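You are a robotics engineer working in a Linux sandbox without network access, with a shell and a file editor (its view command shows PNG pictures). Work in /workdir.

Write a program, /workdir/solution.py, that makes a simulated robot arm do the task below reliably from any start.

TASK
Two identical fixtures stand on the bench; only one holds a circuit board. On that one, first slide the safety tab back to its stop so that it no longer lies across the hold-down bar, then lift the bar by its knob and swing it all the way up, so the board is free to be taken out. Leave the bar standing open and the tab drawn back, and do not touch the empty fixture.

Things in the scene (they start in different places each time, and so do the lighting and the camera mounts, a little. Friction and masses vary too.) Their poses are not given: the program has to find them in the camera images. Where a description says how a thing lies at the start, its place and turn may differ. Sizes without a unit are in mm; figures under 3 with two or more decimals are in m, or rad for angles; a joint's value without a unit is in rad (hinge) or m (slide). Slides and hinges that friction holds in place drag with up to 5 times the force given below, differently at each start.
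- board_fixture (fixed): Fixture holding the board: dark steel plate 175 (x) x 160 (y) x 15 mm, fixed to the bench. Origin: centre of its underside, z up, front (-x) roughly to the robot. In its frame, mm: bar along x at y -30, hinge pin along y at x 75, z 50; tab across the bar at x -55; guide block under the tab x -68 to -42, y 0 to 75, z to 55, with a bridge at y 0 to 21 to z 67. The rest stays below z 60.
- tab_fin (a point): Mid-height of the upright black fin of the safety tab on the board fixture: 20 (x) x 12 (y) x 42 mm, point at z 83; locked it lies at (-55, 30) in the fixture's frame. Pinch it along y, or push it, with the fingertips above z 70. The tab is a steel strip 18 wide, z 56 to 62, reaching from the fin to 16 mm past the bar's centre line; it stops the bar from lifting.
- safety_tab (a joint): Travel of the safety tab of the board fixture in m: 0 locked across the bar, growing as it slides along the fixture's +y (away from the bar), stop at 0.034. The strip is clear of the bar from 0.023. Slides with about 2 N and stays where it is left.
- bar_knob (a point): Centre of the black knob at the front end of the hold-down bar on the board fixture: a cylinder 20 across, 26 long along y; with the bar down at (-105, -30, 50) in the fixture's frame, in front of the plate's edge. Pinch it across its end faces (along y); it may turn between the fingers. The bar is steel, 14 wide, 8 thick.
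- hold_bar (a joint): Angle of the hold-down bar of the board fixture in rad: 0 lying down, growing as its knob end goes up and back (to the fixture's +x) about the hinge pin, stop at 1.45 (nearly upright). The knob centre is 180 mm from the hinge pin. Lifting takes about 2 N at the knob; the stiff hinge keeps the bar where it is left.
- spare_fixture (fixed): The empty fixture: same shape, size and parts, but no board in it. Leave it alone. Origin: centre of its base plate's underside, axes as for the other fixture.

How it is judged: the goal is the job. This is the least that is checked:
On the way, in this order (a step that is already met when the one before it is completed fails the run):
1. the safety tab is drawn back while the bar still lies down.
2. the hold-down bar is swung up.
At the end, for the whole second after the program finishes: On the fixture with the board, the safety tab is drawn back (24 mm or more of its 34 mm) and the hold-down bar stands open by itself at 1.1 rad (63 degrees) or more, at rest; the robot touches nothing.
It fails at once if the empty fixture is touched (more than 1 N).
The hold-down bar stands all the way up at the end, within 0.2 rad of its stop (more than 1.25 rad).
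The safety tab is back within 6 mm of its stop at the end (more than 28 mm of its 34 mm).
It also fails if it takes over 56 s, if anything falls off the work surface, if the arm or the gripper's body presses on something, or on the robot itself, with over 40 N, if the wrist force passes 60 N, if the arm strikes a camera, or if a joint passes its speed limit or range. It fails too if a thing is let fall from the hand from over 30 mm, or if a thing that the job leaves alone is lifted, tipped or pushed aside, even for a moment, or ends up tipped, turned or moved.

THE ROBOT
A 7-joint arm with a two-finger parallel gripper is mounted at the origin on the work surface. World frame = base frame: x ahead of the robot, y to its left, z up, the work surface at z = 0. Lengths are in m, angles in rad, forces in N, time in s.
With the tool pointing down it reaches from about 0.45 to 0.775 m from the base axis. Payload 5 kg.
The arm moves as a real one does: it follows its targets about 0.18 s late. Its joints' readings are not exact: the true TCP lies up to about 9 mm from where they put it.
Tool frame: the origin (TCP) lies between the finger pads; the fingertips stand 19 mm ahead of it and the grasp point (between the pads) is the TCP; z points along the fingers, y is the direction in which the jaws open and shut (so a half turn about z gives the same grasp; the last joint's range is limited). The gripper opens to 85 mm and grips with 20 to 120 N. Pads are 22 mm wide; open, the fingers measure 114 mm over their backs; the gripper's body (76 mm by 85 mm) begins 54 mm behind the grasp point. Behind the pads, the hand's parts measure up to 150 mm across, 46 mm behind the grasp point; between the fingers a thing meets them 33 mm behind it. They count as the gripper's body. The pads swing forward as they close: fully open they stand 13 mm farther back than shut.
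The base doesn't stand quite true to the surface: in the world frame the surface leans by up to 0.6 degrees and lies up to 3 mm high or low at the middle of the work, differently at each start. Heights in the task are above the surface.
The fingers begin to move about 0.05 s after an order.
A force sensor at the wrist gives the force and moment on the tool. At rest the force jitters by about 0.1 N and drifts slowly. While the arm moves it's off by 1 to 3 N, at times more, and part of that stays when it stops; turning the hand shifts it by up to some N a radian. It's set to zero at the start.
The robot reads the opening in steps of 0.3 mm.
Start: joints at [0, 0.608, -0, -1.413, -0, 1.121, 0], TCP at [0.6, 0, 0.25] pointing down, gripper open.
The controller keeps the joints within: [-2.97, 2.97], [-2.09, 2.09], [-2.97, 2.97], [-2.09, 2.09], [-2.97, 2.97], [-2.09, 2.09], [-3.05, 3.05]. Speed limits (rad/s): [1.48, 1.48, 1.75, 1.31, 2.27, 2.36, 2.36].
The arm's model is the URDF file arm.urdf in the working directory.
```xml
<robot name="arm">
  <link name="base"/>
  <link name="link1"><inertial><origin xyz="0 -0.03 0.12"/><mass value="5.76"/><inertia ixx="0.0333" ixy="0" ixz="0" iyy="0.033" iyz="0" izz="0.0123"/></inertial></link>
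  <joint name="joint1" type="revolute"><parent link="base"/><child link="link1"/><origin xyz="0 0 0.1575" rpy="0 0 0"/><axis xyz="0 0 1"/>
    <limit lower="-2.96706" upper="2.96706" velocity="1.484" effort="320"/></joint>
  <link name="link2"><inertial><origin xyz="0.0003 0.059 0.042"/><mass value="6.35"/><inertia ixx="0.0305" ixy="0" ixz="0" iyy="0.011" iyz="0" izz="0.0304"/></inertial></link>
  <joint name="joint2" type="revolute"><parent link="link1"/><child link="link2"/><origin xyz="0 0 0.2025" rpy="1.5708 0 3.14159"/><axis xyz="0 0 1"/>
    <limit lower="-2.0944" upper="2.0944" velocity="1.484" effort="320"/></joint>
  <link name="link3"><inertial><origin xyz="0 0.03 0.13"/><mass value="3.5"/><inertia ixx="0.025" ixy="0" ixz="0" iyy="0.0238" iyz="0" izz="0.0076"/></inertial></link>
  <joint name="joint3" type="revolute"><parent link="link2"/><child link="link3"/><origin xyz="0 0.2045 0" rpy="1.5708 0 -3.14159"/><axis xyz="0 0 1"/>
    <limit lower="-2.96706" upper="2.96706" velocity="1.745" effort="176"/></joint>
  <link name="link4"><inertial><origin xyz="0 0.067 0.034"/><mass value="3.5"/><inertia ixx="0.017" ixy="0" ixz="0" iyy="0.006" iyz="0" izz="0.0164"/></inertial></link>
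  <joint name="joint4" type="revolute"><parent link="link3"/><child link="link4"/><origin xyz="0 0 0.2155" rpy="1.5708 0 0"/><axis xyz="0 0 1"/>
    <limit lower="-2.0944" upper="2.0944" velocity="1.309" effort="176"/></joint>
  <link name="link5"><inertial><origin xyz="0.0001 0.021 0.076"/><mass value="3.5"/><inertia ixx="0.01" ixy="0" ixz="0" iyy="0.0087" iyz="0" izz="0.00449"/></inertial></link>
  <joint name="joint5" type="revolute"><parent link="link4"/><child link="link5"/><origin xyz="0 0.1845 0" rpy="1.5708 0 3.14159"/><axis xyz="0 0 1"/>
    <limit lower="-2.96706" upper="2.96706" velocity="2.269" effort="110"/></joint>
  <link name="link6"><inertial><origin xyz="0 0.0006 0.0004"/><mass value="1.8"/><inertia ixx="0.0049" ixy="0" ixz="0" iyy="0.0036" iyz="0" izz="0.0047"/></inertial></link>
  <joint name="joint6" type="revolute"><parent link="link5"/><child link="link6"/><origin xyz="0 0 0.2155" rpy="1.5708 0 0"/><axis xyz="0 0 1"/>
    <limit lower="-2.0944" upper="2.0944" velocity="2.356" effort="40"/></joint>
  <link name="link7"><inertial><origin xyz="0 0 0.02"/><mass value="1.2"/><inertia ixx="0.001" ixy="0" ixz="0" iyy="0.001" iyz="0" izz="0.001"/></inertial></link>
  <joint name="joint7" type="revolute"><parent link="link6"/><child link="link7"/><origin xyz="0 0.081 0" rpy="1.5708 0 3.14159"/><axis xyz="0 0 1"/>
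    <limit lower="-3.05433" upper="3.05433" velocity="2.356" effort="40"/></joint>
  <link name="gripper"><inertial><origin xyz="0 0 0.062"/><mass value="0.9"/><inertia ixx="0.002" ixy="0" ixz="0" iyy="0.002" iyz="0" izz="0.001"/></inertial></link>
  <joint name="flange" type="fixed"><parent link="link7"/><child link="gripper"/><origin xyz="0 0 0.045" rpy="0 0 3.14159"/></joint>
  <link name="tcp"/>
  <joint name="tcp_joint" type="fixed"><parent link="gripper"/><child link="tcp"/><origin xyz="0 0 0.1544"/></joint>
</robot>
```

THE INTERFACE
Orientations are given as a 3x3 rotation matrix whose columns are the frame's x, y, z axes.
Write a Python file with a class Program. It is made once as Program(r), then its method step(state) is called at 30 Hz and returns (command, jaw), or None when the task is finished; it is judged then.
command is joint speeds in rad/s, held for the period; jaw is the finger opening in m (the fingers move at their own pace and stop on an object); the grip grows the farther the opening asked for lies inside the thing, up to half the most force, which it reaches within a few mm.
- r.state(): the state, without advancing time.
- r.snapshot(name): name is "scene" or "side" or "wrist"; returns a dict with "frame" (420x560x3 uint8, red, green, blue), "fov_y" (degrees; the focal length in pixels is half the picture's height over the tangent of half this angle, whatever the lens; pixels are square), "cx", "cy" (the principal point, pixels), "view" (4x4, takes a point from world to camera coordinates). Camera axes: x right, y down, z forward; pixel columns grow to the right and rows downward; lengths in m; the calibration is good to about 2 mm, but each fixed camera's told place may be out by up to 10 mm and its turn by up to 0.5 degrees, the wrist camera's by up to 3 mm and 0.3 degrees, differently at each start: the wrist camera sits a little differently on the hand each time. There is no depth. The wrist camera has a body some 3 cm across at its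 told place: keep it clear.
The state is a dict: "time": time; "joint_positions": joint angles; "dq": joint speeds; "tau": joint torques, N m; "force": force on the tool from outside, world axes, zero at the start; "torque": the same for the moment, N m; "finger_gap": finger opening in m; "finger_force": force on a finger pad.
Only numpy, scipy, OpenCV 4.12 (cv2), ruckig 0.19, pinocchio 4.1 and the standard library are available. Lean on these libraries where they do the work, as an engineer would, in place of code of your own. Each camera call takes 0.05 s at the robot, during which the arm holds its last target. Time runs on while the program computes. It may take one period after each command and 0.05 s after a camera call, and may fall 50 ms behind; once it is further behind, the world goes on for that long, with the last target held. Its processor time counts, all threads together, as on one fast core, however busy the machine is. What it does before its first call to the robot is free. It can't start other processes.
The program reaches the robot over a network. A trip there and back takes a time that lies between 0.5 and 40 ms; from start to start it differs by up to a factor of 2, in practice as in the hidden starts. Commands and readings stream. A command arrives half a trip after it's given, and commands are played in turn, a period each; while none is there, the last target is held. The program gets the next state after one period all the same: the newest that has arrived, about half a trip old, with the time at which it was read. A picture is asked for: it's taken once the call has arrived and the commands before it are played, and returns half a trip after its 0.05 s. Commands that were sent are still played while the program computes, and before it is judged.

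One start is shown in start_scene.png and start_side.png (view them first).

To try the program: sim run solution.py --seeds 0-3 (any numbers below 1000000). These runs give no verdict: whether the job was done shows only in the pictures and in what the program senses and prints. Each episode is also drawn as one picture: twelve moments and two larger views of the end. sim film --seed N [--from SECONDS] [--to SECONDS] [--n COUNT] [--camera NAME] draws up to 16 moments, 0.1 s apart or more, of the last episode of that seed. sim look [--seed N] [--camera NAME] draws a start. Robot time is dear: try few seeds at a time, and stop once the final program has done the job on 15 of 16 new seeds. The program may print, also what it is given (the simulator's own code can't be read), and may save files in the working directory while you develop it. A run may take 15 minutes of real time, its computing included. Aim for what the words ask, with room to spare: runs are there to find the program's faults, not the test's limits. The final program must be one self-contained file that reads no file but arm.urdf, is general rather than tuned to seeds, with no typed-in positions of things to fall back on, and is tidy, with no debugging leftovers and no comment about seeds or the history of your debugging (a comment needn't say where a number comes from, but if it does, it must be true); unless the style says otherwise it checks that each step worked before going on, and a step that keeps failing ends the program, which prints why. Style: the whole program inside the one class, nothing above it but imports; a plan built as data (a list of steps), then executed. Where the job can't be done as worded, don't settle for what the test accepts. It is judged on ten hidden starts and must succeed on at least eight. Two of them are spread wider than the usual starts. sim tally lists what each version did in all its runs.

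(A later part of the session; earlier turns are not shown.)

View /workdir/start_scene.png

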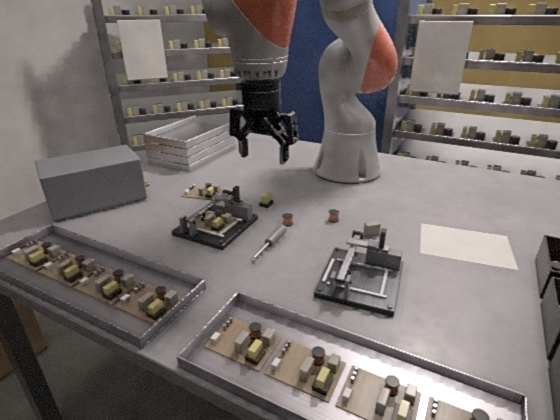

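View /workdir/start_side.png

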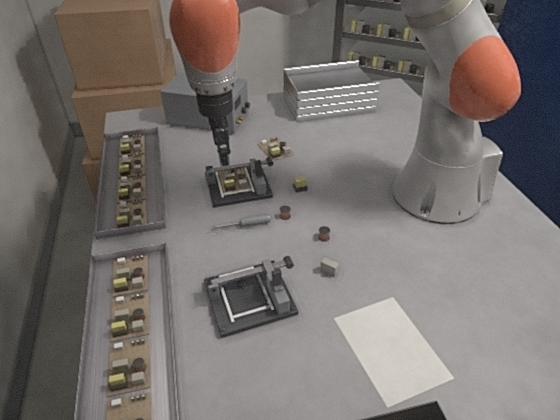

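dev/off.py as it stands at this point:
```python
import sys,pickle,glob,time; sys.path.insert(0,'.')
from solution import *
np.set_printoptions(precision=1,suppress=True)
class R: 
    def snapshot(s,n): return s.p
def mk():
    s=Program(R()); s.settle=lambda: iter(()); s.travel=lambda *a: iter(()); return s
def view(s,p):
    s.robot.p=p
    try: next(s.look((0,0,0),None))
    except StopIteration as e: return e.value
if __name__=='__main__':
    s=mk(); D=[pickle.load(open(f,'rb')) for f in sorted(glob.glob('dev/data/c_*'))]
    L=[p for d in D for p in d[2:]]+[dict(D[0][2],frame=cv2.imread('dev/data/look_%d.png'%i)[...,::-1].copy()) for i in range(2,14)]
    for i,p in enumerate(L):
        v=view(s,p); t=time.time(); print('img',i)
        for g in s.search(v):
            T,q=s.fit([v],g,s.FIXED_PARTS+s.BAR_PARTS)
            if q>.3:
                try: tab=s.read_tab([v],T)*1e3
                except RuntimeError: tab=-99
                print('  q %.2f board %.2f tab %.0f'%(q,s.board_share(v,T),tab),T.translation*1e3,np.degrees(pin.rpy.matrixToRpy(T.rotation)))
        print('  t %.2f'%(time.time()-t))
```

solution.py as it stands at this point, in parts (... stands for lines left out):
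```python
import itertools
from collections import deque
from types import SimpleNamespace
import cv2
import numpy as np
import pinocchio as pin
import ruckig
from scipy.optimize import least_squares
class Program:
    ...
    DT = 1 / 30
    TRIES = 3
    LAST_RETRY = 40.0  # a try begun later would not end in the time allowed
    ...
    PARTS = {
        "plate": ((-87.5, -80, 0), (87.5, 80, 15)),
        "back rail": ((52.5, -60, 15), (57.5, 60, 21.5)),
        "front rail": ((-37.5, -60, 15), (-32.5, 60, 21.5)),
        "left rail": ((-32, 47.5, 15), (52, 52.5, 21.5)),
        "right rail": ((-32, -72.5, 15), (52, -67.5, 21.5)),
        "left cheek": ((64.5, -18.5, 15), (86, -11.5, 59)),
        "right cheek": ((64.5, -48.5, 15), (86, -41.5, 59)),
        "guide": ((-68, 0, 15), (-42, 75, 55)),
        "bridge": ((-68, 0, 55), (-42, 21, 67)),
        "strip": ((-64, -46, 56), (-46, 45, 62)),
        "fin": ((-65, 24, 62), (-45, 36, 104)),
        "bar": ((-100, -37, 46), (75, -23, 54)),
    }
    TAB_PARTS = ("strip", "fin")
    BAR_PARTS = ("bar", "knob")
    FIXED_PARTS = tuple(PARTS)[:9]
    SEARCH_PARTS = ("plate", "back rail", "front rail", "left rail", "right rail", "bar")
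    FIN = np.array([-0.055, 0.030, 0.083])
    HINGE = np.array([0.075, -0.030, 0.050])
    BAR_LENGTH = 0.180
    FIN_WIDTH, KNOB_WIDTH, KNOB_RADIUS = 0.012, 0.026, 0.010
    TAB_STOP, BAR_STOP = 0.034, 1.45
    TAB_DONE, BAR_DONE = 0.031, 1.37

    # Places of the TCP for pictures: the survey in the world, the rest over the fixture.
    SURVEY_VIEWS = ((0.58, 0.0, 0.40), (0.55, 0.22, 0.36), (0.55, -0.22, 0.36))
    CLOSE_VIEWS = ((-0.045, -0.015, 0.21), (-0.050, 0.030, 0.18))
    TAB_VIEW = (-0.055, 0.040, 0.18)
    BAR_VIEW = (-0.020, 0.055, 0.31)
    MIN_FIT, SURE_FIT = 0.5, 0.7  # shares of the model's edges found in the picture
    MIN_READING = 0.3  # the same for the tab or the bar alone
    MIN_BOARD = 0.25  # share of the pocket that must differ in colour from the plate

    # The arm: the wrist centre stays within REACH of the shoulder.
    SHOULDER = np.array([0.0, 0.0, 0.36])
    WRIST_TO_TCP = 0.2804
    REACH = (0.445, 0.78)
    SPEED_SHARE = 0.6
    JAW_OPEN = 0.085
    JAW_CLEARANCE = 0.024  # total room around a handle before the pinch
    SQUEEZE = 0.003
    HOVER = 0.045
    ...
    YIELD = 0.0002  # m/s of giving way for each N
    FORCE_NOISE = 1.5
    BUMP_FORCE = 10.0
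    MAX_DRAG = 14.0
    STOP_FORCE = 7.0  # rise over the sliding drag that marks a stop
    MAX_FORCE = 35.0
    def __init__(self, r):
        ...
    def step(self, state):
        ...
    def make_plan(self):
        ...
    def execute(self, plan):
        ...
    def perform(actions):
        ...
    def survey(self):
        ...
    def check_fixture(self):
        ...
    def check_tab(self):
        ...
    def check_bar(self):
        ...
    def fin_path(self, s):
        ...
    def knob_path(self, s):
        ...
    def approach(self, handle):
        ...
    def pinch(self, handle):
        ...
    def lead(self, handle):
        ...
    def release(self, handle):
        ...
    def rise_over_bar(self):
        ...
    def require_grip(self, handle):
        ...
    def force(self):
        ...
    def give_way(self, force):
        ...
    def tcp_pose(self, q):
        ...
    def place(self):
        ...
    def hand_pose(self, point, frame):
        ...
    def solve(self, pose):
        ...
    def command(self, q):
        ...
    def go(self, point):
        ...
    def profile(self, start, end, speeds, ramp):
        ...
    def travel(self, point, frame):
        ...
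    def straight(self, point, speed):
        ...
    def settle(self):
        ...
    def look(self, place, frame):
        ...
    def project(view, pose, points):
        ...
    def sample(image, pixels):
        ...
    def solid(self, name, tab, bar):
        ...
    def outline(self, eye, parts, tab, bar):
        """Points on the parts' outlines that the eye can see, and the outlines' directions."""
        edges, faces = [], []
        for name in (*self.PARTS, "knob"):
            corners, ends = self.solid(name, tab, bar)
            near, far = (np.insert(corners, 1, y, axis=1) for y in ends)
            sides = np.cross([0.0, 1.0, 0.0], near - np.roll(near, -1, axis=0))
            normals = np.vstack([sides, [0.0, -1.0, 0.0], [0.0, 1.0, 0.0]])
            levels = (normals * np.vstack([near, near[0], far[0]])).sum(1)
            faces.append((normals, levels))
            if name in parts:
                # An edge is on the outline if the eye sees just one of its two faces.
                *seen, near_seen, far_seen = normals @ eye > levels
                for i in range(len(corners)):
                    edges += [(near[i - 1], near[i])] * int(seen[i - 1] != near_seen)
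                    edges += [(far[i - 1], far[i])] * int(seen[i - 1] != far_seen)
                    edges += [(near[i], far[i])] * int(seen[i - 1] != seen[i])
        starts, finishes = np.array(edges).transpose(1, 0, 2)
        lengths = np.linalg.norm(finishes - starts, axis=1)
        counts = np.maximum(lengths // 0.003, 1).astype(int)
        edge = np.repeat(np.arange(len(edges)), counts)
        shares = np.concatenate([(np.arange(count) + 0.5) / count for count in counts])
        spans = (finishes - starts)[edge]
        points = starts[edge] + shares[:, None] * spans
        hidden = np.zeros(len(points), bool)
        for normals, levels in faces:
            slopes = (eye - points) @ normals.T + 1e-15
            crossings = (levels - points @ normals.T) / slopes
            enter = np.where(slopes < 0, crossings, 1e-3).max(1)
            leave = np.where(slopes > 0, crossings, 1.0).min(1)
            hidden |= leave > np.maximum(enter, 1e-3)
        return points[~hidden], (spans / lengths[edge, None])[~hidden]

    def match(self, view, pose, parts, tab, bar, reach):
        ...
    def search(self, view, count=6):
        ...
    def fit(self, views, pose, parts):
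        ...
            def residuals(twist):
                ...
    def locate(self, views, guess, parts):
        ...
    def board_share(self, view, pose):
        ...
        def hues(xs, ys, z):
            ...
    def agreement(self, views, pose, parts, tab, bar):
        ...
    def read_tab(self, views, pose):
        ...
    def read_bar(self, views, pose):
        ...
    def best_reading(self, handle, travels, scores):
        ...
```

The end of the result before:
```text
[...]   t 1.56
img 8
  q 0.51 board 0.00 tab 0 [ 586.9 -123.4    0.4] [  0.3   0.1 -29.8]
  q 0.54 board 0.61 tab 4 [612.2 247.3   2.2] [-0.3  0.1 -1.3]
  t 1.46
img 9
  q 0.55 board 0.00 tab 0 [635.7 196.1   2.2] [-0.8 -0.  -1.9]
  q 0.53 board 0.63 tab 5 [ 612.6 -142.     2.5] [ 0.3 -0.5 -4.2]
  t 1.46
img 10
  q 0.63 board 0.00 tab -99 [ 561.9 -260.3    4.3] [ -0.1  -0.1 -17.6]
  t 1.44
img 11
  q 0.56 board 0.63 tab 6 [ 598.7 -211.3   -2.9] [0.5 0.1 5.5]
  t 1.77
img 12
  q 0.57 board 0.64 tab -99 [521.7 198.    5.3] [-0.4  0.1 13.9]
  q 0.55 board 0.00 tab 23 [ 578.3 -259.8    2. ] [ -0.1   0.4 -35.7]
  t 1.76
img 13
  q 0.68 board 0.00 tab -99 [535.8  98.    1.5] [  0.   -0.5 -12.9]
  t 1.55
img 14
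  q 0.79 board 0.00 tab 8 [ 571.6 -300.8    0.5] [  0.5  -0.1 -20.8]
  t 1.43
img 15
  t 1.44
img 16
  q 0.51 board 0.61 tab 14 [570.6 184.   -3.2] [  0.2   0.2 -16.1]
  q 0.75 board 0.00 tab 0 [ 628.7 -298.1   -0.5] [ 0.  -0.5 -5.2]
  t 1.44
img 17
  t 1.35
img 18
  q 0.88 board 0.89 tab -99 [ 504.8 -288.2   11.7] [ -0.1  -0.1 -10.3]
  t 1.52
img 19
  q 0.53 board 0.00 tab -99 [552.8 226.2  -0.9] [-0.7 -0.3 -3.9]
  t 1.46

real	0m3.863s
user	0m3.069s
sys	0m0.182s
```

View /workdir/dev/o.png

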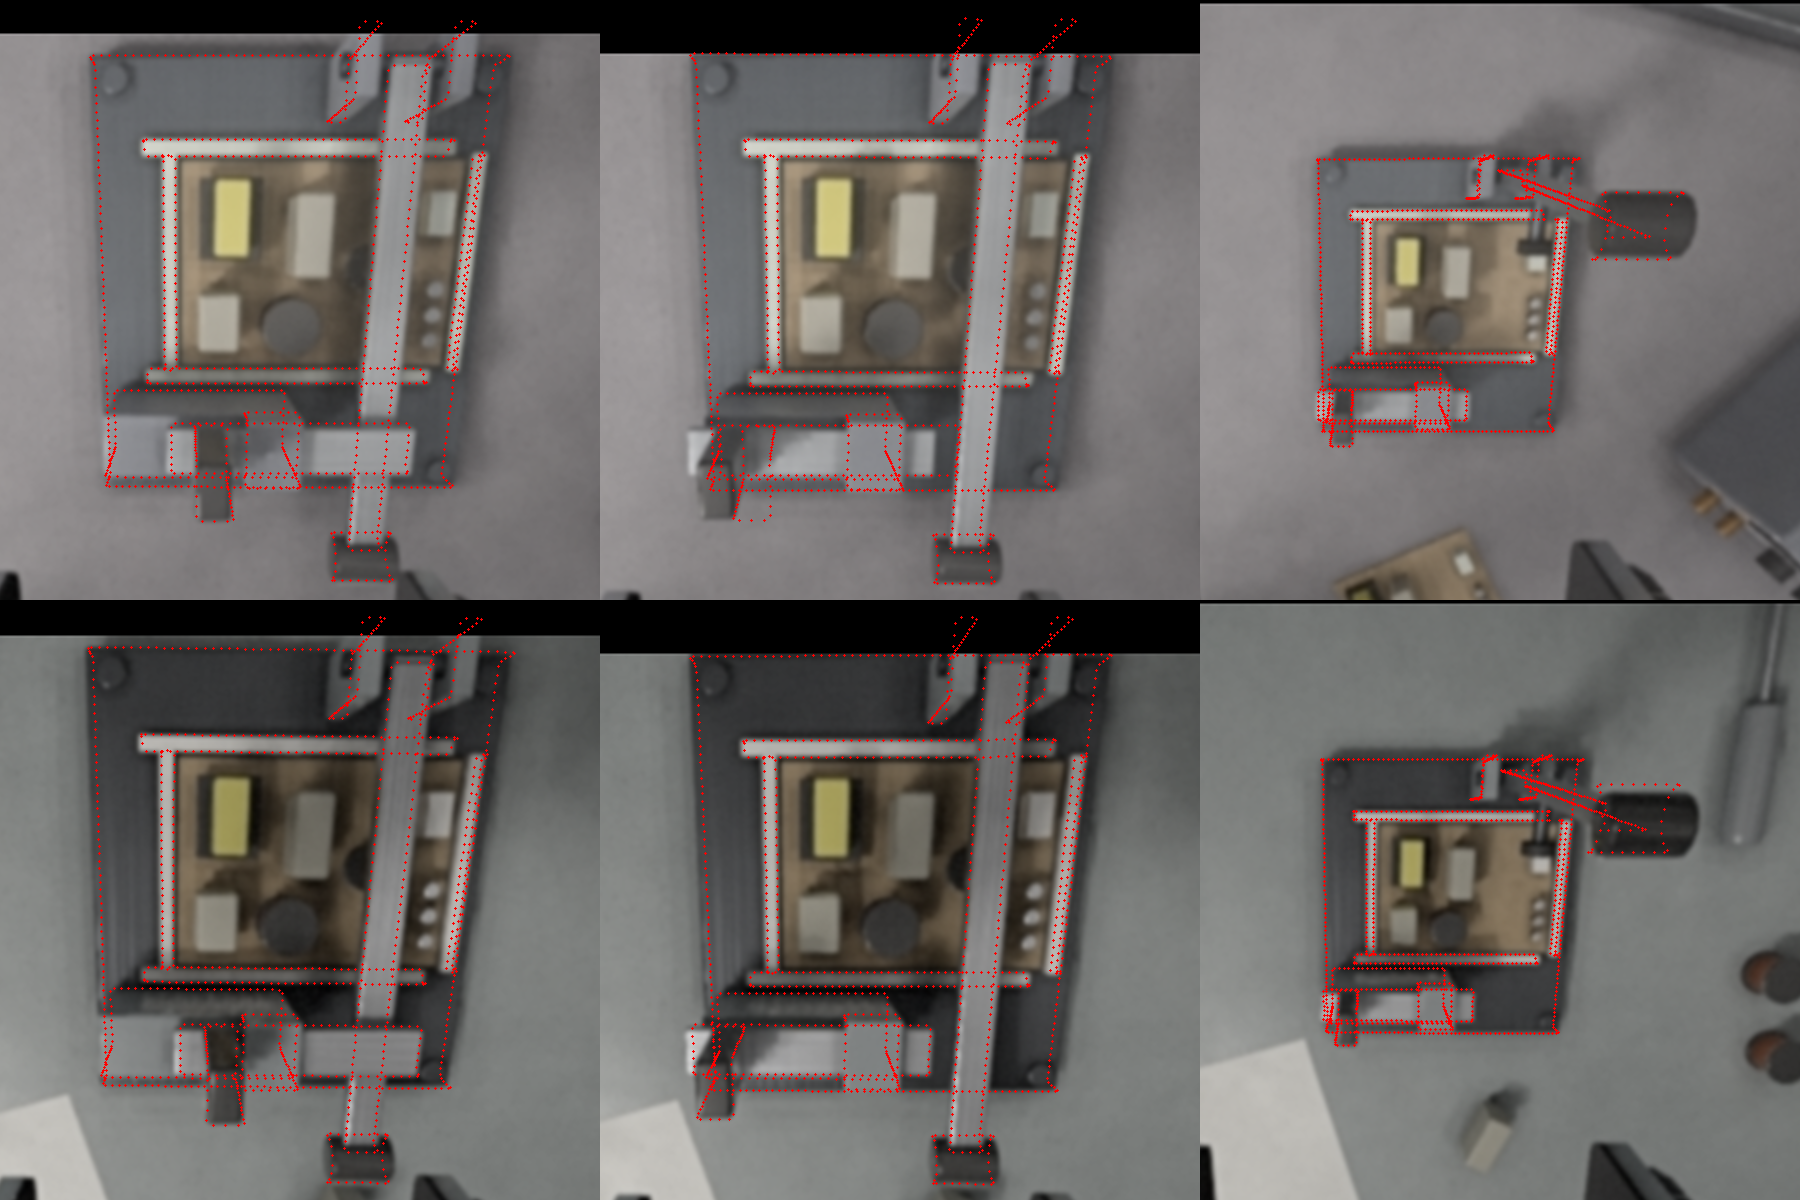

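```bash
cd /workdir; sed -i 's/near - np.roll(near, -1, axis=0))/np.roll(near, -1, axis=0) - near)/' solution.py; export OMP_NUM_THREADS=1; time python3 dev/prof.py dev/data/r_*; python3 dev/off.py | awk '/img/||(/q/&&$2>0.5)'
```

View /workdir/dev/o.png

```text
dev/data/r_1799213617929.pkl 5
  q 0.78 tab 4 best 0.62 other 0.25  q 0.74 tab 34 best 0.56 other 0.43  q 0.80 tab 34 best 0.70 other 0.35 | bar 1.45 best 0.48 other 0.25
dev/data/r_1799213619761.pkl 5
  q 0.80 tab 0 best 0.57 other 0.38  q 0.79 tab 34 best 0.63 other 0.43  q 0.84 tab 34 best 0.65 other 0.43 | bar 1.45 best 0.51 other 0.31
img 0
  q 0.81 board 0.00 tab -99 [ 564.1 -154.6    3.4] [ 0.7 -0.6 23.6]
  q 0.56 board 0.44 tab -99 [516.9 216.    3.7] [-0.1 -0.2 -8.1]
img 1
  q 0.79 board 0.00 tab 0 [ 564.8 -154.2    3.6] [ 0.5 -0.4 23.5]
  q 0.54 board 0.57 tab 0 [516.7 215.8   4.5] [-0.2 -0.2 -7.8]
img 2
  q 0.73 board 0.63 tab -99 [510.1 216.4   5. ] [ 0.2 -0.3 -8.1]
img 3
  q 0.75 board 0.00 tab 0 [ 564.6 -156.7    5.7] [-0.  -0.6 23.8]
img 4
  q 0.73 board 0.00 tab -99 [533.6 146.3  -0.1] [-0.   0.  12.2]
  q 0.53 board 0.73 tab -99 [ 571.7 -280.6   -0.4] [-0.1 -0.3 12.9]
img 5
  q 0.77 board 0.64 tab 5 [ 573.6 -288.4   -0.3] [ 0.4 -0.2 12.8]
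  q 0.69 board 0.00 tab 1 [534.1 147.9  -1.5] [ 0.3 -0.2 11.9]
img 6
  q 0.76 board 0.00 tab 1 [532.8 147.   -1.1] [ 0.4  0.5 11.9]
img 7
  q 0.83 board 0.62 tab 5 [ 572.9 -289.4    2.6] [ 0.4 -0.  12.7]
  q 0.77 board 0.00 tab -99 [534.5 146.4  -0.7] [ 0.2  0.1 12.1]
img 8
  q 0.83 board 0.00 tab 0 [ 585.1 -126.2    0.7] [  0.8  -0.3 -30. ]
  q 0.79 board 0.62 tab 5 [612.2 248.7   1.4] [-0.   0.2 -1.4]
img 9
  q 0.77 board 0.00 tab 1 [635.7 198.1   1.5] [ 0.3 -0.6 -2.3]
  q 0.80 board 0.63 tab 3 [ 612.2 -144.4    0.7] [ 0.5 -0.8 -4.3]
img 10
  q 0.81 board 0.57 tab -99 [569.3 290.2  -1.5] [ 0.  -0.  -4.4]
  q 0.65 board 0.00 tab 29 [ 560.2 -265.6    3.1] [  0.2  -0.1 -17.7]
img 11
  q 0.74 board 0.61 tab 4 [ 599.2 -212.5   -3. ] [ 0.6 -0.4  5.9]
  q 0.69 board 0.00 tab 1 [599.8 135.8  -3.4] [  0.5  -0.1 -30.3]
img 12
  q 0.77 board 0.64 tab -99 [521.4 199.3   4.6] [-0.2  0.1 13.8]
  q 0.58 board 0.00 tab 0 [ 578.  -260.9   -0.1] [  0.1   0.  -35.9]
img 13
  q 0.82 board 0.65 tab 1 [ 601.3 -153.2    2.8] [ 0.7 -0.5 -9.1]
  q 0.83 board 0.00 tab -99 [536.7  98.7   3.6] [  0.6  -0.6 -12.9]
img 14
  q 0.71 board 0.55 tab -99 [550.4 255.2  -0.6] [-0.4  0.  10.8]
  q 0.76 board 0.00 tab 0 [ 571.  -302.7    1.4] [ -0.   -0.2 -20.9]
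img 15
  q 0.72 board 0.00 tab -99 [532.9 253.8  -4. ] [-0.9  0.1 43. ]
img 16
  q 0.68 board 0.62 tab 1 [571.8 183.    0.1] [  0.5  -0.1 -16.3]
  q 0.63 board 0.00 tab 3 [ 629.2 -296.5    0.4] [ 0.  -0.2 -4.6]
img 17
  q 0.74 board 0.00 tab 1 [491.5 -76.4  -2.2] [-0.4 -0.3  9.6]
img 18
  q 0.78 board 0.88 tab -99 [ 505.1 -287.7   13. ] [  0.1  -0.1 -10.1]
img 19
  q 0.57 board 0.62 tab 2 [ 568.6 -146.1    2.4] [  0.3  -0.1 -28. ]
  q 0.75 board 0.00 tab -99 [553.1 226.7   0.1] [-0.1 -0.2 -4. ]

real	0m3.311s
user	0m2.833s
sys	0m0.133s
```

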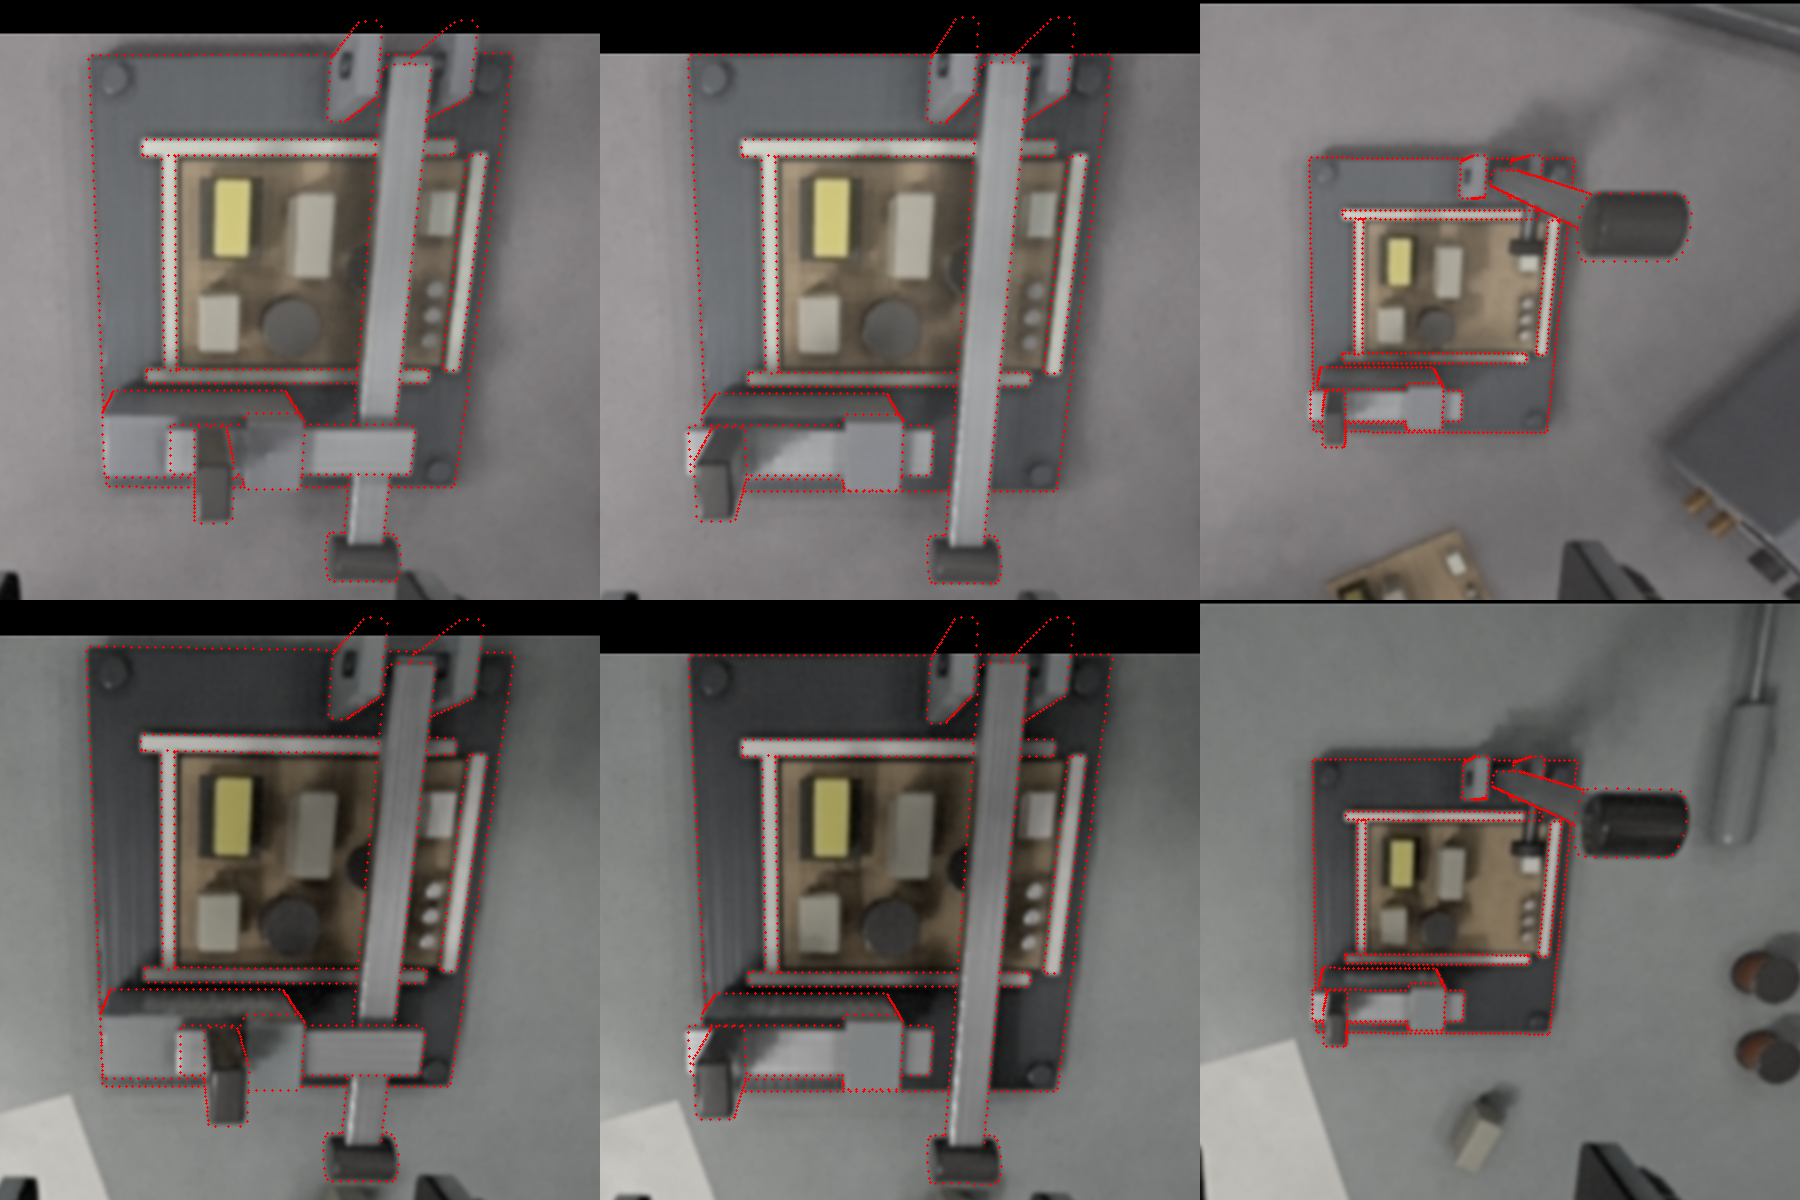

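```bash
cd /workdir; sed -i 's/TAB_VIEW = (-0.055, 0.040, 0.18)/TAB_VIEW = (-0.055, 0.058, 0.18)/' solution.py
cat > dev/kin.py <<'EOF'
import sys; sys.path.insert(0,'.')
from solution import *
s=Program(None); q0=np.array([0,.608,0,-1.413,0,1.121,0]); bad=0;n=0; W=[]
for x,y,yaw in itertools.product((.44,.48,.55,.65,.72),(-.36,-.2,0,.2,.36),(-60,-30,0,30,60)):
    s.q=q0.copy(); s.fixture=F=pin.SE3(pin.rpy.rpyToMatrix(0,0,np.radians(yaw)),np.array([x,y,0])); n+=1; dev=0; lean=0; sp=0
    try:
        s.q=s.solve(s.hand_pose(np.array(s.SURVEY_VIEWS[0]),pin.SE3.Identity()))
        def tr(p):
            global dev
            a=s.place(); p=np.array(p); g=s.solve(s.hand_pose(p,F)); q=s.q
            for u in np.linspace(0,1,9):
                P=F.actInv(s.tcp_pose(q+(g-q)*u).translation); dev=max(dev,min(a[2],p[2])-P[2])
            s.q=g
        for p in (*s.CLOSE_VIEWS,(-.055,.03,.149),(-.055,.03,.099),(-.055,.064,.099),(-.055,.064,.144),s.TAB_VIEW,(-.105,-.03,.149),(-.105,-.03,.099),(-.105,-.03,.054)): tr(p)
        for a in np.arange(0,.27,.002):
            g=s.solve(s.hand_pose(s.knob_path(a)[0]+[0,0,.004],F)); sp=max(sp,(np.abs(g-s.q)*30/s.model.velocityLimit).max()); s.q=g
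            lean=max(lean,np.arccos(-s.tcp_pose(g).rotation[2,2].clip(-1,1)))
        tr((.055,-.03,.28)); tr(s.BAR_VIEW); W.append((dev,sp,lean))
    except RuntimeError as e: bad+=1; print(x,y,yaw,e)
print(bad,n,np.max(W,0))
EOF
python3 dev/kin.py
python3 - <<'EOF'
w=open('dev/wrap.txt').read()
w=w.replace("s.match(a,r,parts,s.tab,s.bar,2)[3]","s.match(a,r,parts,s.fin.moved,s.knob.moved,2).distances")
i=w.index("    def read_joint"); j=w.index("    def step")
w=w[:i]+'''    def best_reading(s,h,t,sc):
        sc=np.array(sc); j=sc.argmax(); print('   read',h.name,'%.1f mm best %.2f other %.2f'%(t[j]*1e3,sc[j],sc[np.abs(t-t[j])>(.0045 if h.name=='fin' else .009)].max()))
        return Base.best_reading(s,h,t,sc)
'''+w[j:]
open('dev/wrap.txt','w').write(w)
EOF
cat solution.py dev/wrap.txt > dev/dbg.py; sim run dev/dbg.py --seeds 6-9;  sim run dev/dbg.py --seeds 11-12
```

```text
0.44 0 -60 [0.362 0.076 0.149] is out of reach
0.44 0 -30 [0.334 0.027 0.099] is out of reach
0.44 0 60 [ 0.357 -0.016  0.099] is out of reach
0.65 0.36 -60 [0.678 0.44  0.099] is out of reach
0.72 -0.36 60 [ 0.71  -0.406  0.21 ] is out of reach
0.72 0.36 -60 [0.721 0.418 0.18 ] is out of reach
6 125 [ 0.01184552 10.69693824  0.60000001]
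seed 6: ran (31.98 s, 1.19 s of it while the program computed)
  peaks (forces smoothed over 0.04 s; joint_speed as a share of its limit): {'wrist_N': 18.39, 'joint_speed': 0.58}
  printed:
       fit survey q 0.74 [522.2 199.3   5.1] [-0.4 -0.3 13.7] board 0.63
       fit check_fixture q 0.81 [521.9 200.3   6.6] [ 0.4 -0.6 13.6] board 0.63
       read fin 5.0 mm best 0.73 other 0.27
    4.3 s: find the fixture with the board: done
       fit check_tab q 0.82 [521.4 200.7   6.4] [ 0.8 -0.3 13.4] board 0.62
       read fin 34.0 mm best 0.73 other 0.41
    14.8 s: draw the safety tab back: done
       fit check_bar q 0.78 [521.8 201.8   7.8] [ 0.5 -0.4 13.5] board 0.81
       read knob 262.0 mm best 0.57 other 0.29
    30.4 s: swing the bar up: done
    Finished: tab back 34 mm, bar up 1.45 rad
    dev/data/r_1799213914379.pkl
seed 7: ran (31.8 s, 1.11 s of it while the program computed)
  peaks (forces smoothed over 0.04 s; joint_speed as a share of its limit): {'wrist_N': 22.88, 'joint_speed': 0.46}
  printed:
       fit survey q 0.83 [ 602.  -152.9    2.4] [ 0.4 -0.4 -9. ] board 0.66
       fit check_fixture q 0.81 [ 601.6 -154.3    3.8] [ 0.6 -0.9 -9. ] board 0.65
       read fin 2.0 mm best 0.63 other 0.26
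    4.0 s: find the fixture with the board: done
       fit check_tab q 0.81 [ 601.6 -153.7    3.8] [ 0.8 -0.6 -9.1] board 0.64
       read fin 34.0 mm best 0.72 other 0.46
    14.9 s: draw the safety tab back: done
       fit check_bar q 0.84 [ 601.7 -153.5    3.7] [ 0.3 -0.5 -8.9] board 0.83
       read knob 260.0 mm best 0.59 other 0.26
    30.2 s: swing the bar up: done
    Finished: tab back 34 mm, bar up 1.44 rad
    dev/data/r_1799213911709.pkl
seed 8: ran (31.8 s, 1.15 s of it while the program computed)
  peaks (forces smoothed over 0.04 s; joint_speed as a share of its limit): {'wrist_N': 21.19, 'joint_speed': 0.55}
  printed:
       fit survey q 0.76 [550.4 255.5  -2.1] [-0.1 -0.3 10.6] board 0.60
       fit check_fixture q 0.81 [548.8 255.9   2.1] [ 0.3 -0.6 10.5] board 0.66
       read fin 1.0 mm best 0.67 other 0.24
    4.2 s: find the fixture with the board: done
       fit check_tab q 0.83 [548.  256.4   2.6] [ 0.6 -0.3 10.4] board 0.64
       read fin 35.0 mm best 0.65 other 0.43
    15.0 s: draw the safety tab back: done
       fit check_bar q 0.82 [548.5 256.7   2.9] [ 0.3 -0.3 10.4] board 0.83
       read knob 260.0 mm best 0.64 other 0.32
    30.2 s: swing the bar up: done
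    Finished: tab back 34 mm, bar up 1.44 rad
    dev/data/r_1799213911968.pkl
seed 9: ran (32.78 s, 1.09 s of it while the program computed)
  peaks (forces smoothed over 0.04 s; joint_speed as a share of its limit): {'wrist_N': 19.25, 'joint_speed': 0.57}
  printed:
       fit survey q 0.75 [ 543.9 -252.2    1.1] [-0.2 -0.   2.3] board 0.59
       fit check_fixture q 0.78 [ 543.1 -255.4    2.9] [-0.6 -0.4  2.5] board 0.62
       read fin 4.0 mm best 0.59 other 0.30
    4.3 s: find the fixture with the board: done
       fit check_tab q 0.79 [ 543.2 -254.9    3.3] [-0.2 -0.4  2.4] board 0.59
       read fin 34.0 mm best 0.60 other 0.41
    15.0 s: draw the safety tab back: done
       fit check_bar q 0.79 [ 544.5 -254.5    3.4] [-0.3 -0.4  2.3] board 0.77
       read knob 260.0 mm best 0.59 other 0.28
    31.2 s: swing the bar up: done
    Finished: tab back 34 mm, bar up 1.44 rad
    dev/data/r_1799213916133.pkl
seed 6 drawn, picture: /workdir/pics/film_8_6.png
seed 7 drawn, picture: /workdir/pics/film_8_7.png
seed 8 drawn, picture: /workdir/pics/film_8_8.png
seed 9 drawn, picture: /workdir/pics/film_8_9.png
4 run
seed 11: ran (33.18 s, 1.11 s of it while the program computed)
  peaks (forces smoothed over 0.04 s; joint_speed as a share of its limit): {'wrist_N': 22.29, 'joint_speed': 0.59}
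  printed:
       fit survey q 0.83 [457.3 278.5  -8.7] [-0.5 -0.3 -6.2] board 0.67
       fit check_fixture q 0.81 [455.6 280.3  -3.1] [ 0.2 -0.7 -6.5] board 0.68
       read fin 2.0 mm best 0.61 other 0.28
    4.4 s: find the fixture with the board: done
       fit check_tab q 0.82 [455.  280.8  -2.8] [ 0.6 -0.4 -6.6] board 0.65
       read fin 35.0 mm best 0.62 other 0.34
    15.2 s: draw the safety tab back: done
       fit check_bar q 0.82 [455.1 280.9  -1.6] [ 0.  -0.1 -6.6] board 0.84
       read knob 260.0 mm best 0.51 other 0.29
    31.6 s: swing the bar up: done
    Finished: tab back 34 mm, bar up 1.44 rad
    dev/data/r_1799213976253.pkl
seed 12: ran (32.92 s, 1.33 s of it while the program computed)
  peaks (forces smoothed over 0.04 s; joint_speed as a share of its limit): {'wrist_N': 19.86, 'joint_speed': 0.59}
  printed:
       fit survey q 0.72 [ 502.5 -300.9    3.4] [  0.6  -0.7 -10.8] board 0.71
       fit check_fixture q 0.80 [ 502.3 -305.9    6.7] [ -0.1  -1.3 -10.5] board 0.66
       read fin 1.0 mm best 0.64 other 0.26
    4.3 s: find the fixture with the board: done
       fit check_tab q 0.82 [ 502.3 -305.1    7. ] [  0.3  -0.8 -10.7] board 0.63
       read fin 35.0 mm best 0.67 other 0.35
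    15.7 s: draw the safety tab back: done
       fit check_bar q 0.79 [ 502.9 -304.9    6.5] [ -0.1  -0.5 -10.9] board 0.83
       read knob 260.0 mm best 0.62 other 0.39
    31.3 s: swing the bar up: done
    Finished: tab back 34 mm, bar up 1.44 rad
    dev/data/r_1799213975211.pkl
seed 11 drawn, picture: /workdir/pics/film_10_11.png
seed 12 drawn, picture: /workdir/pics/film_10_12.png
2 run
```

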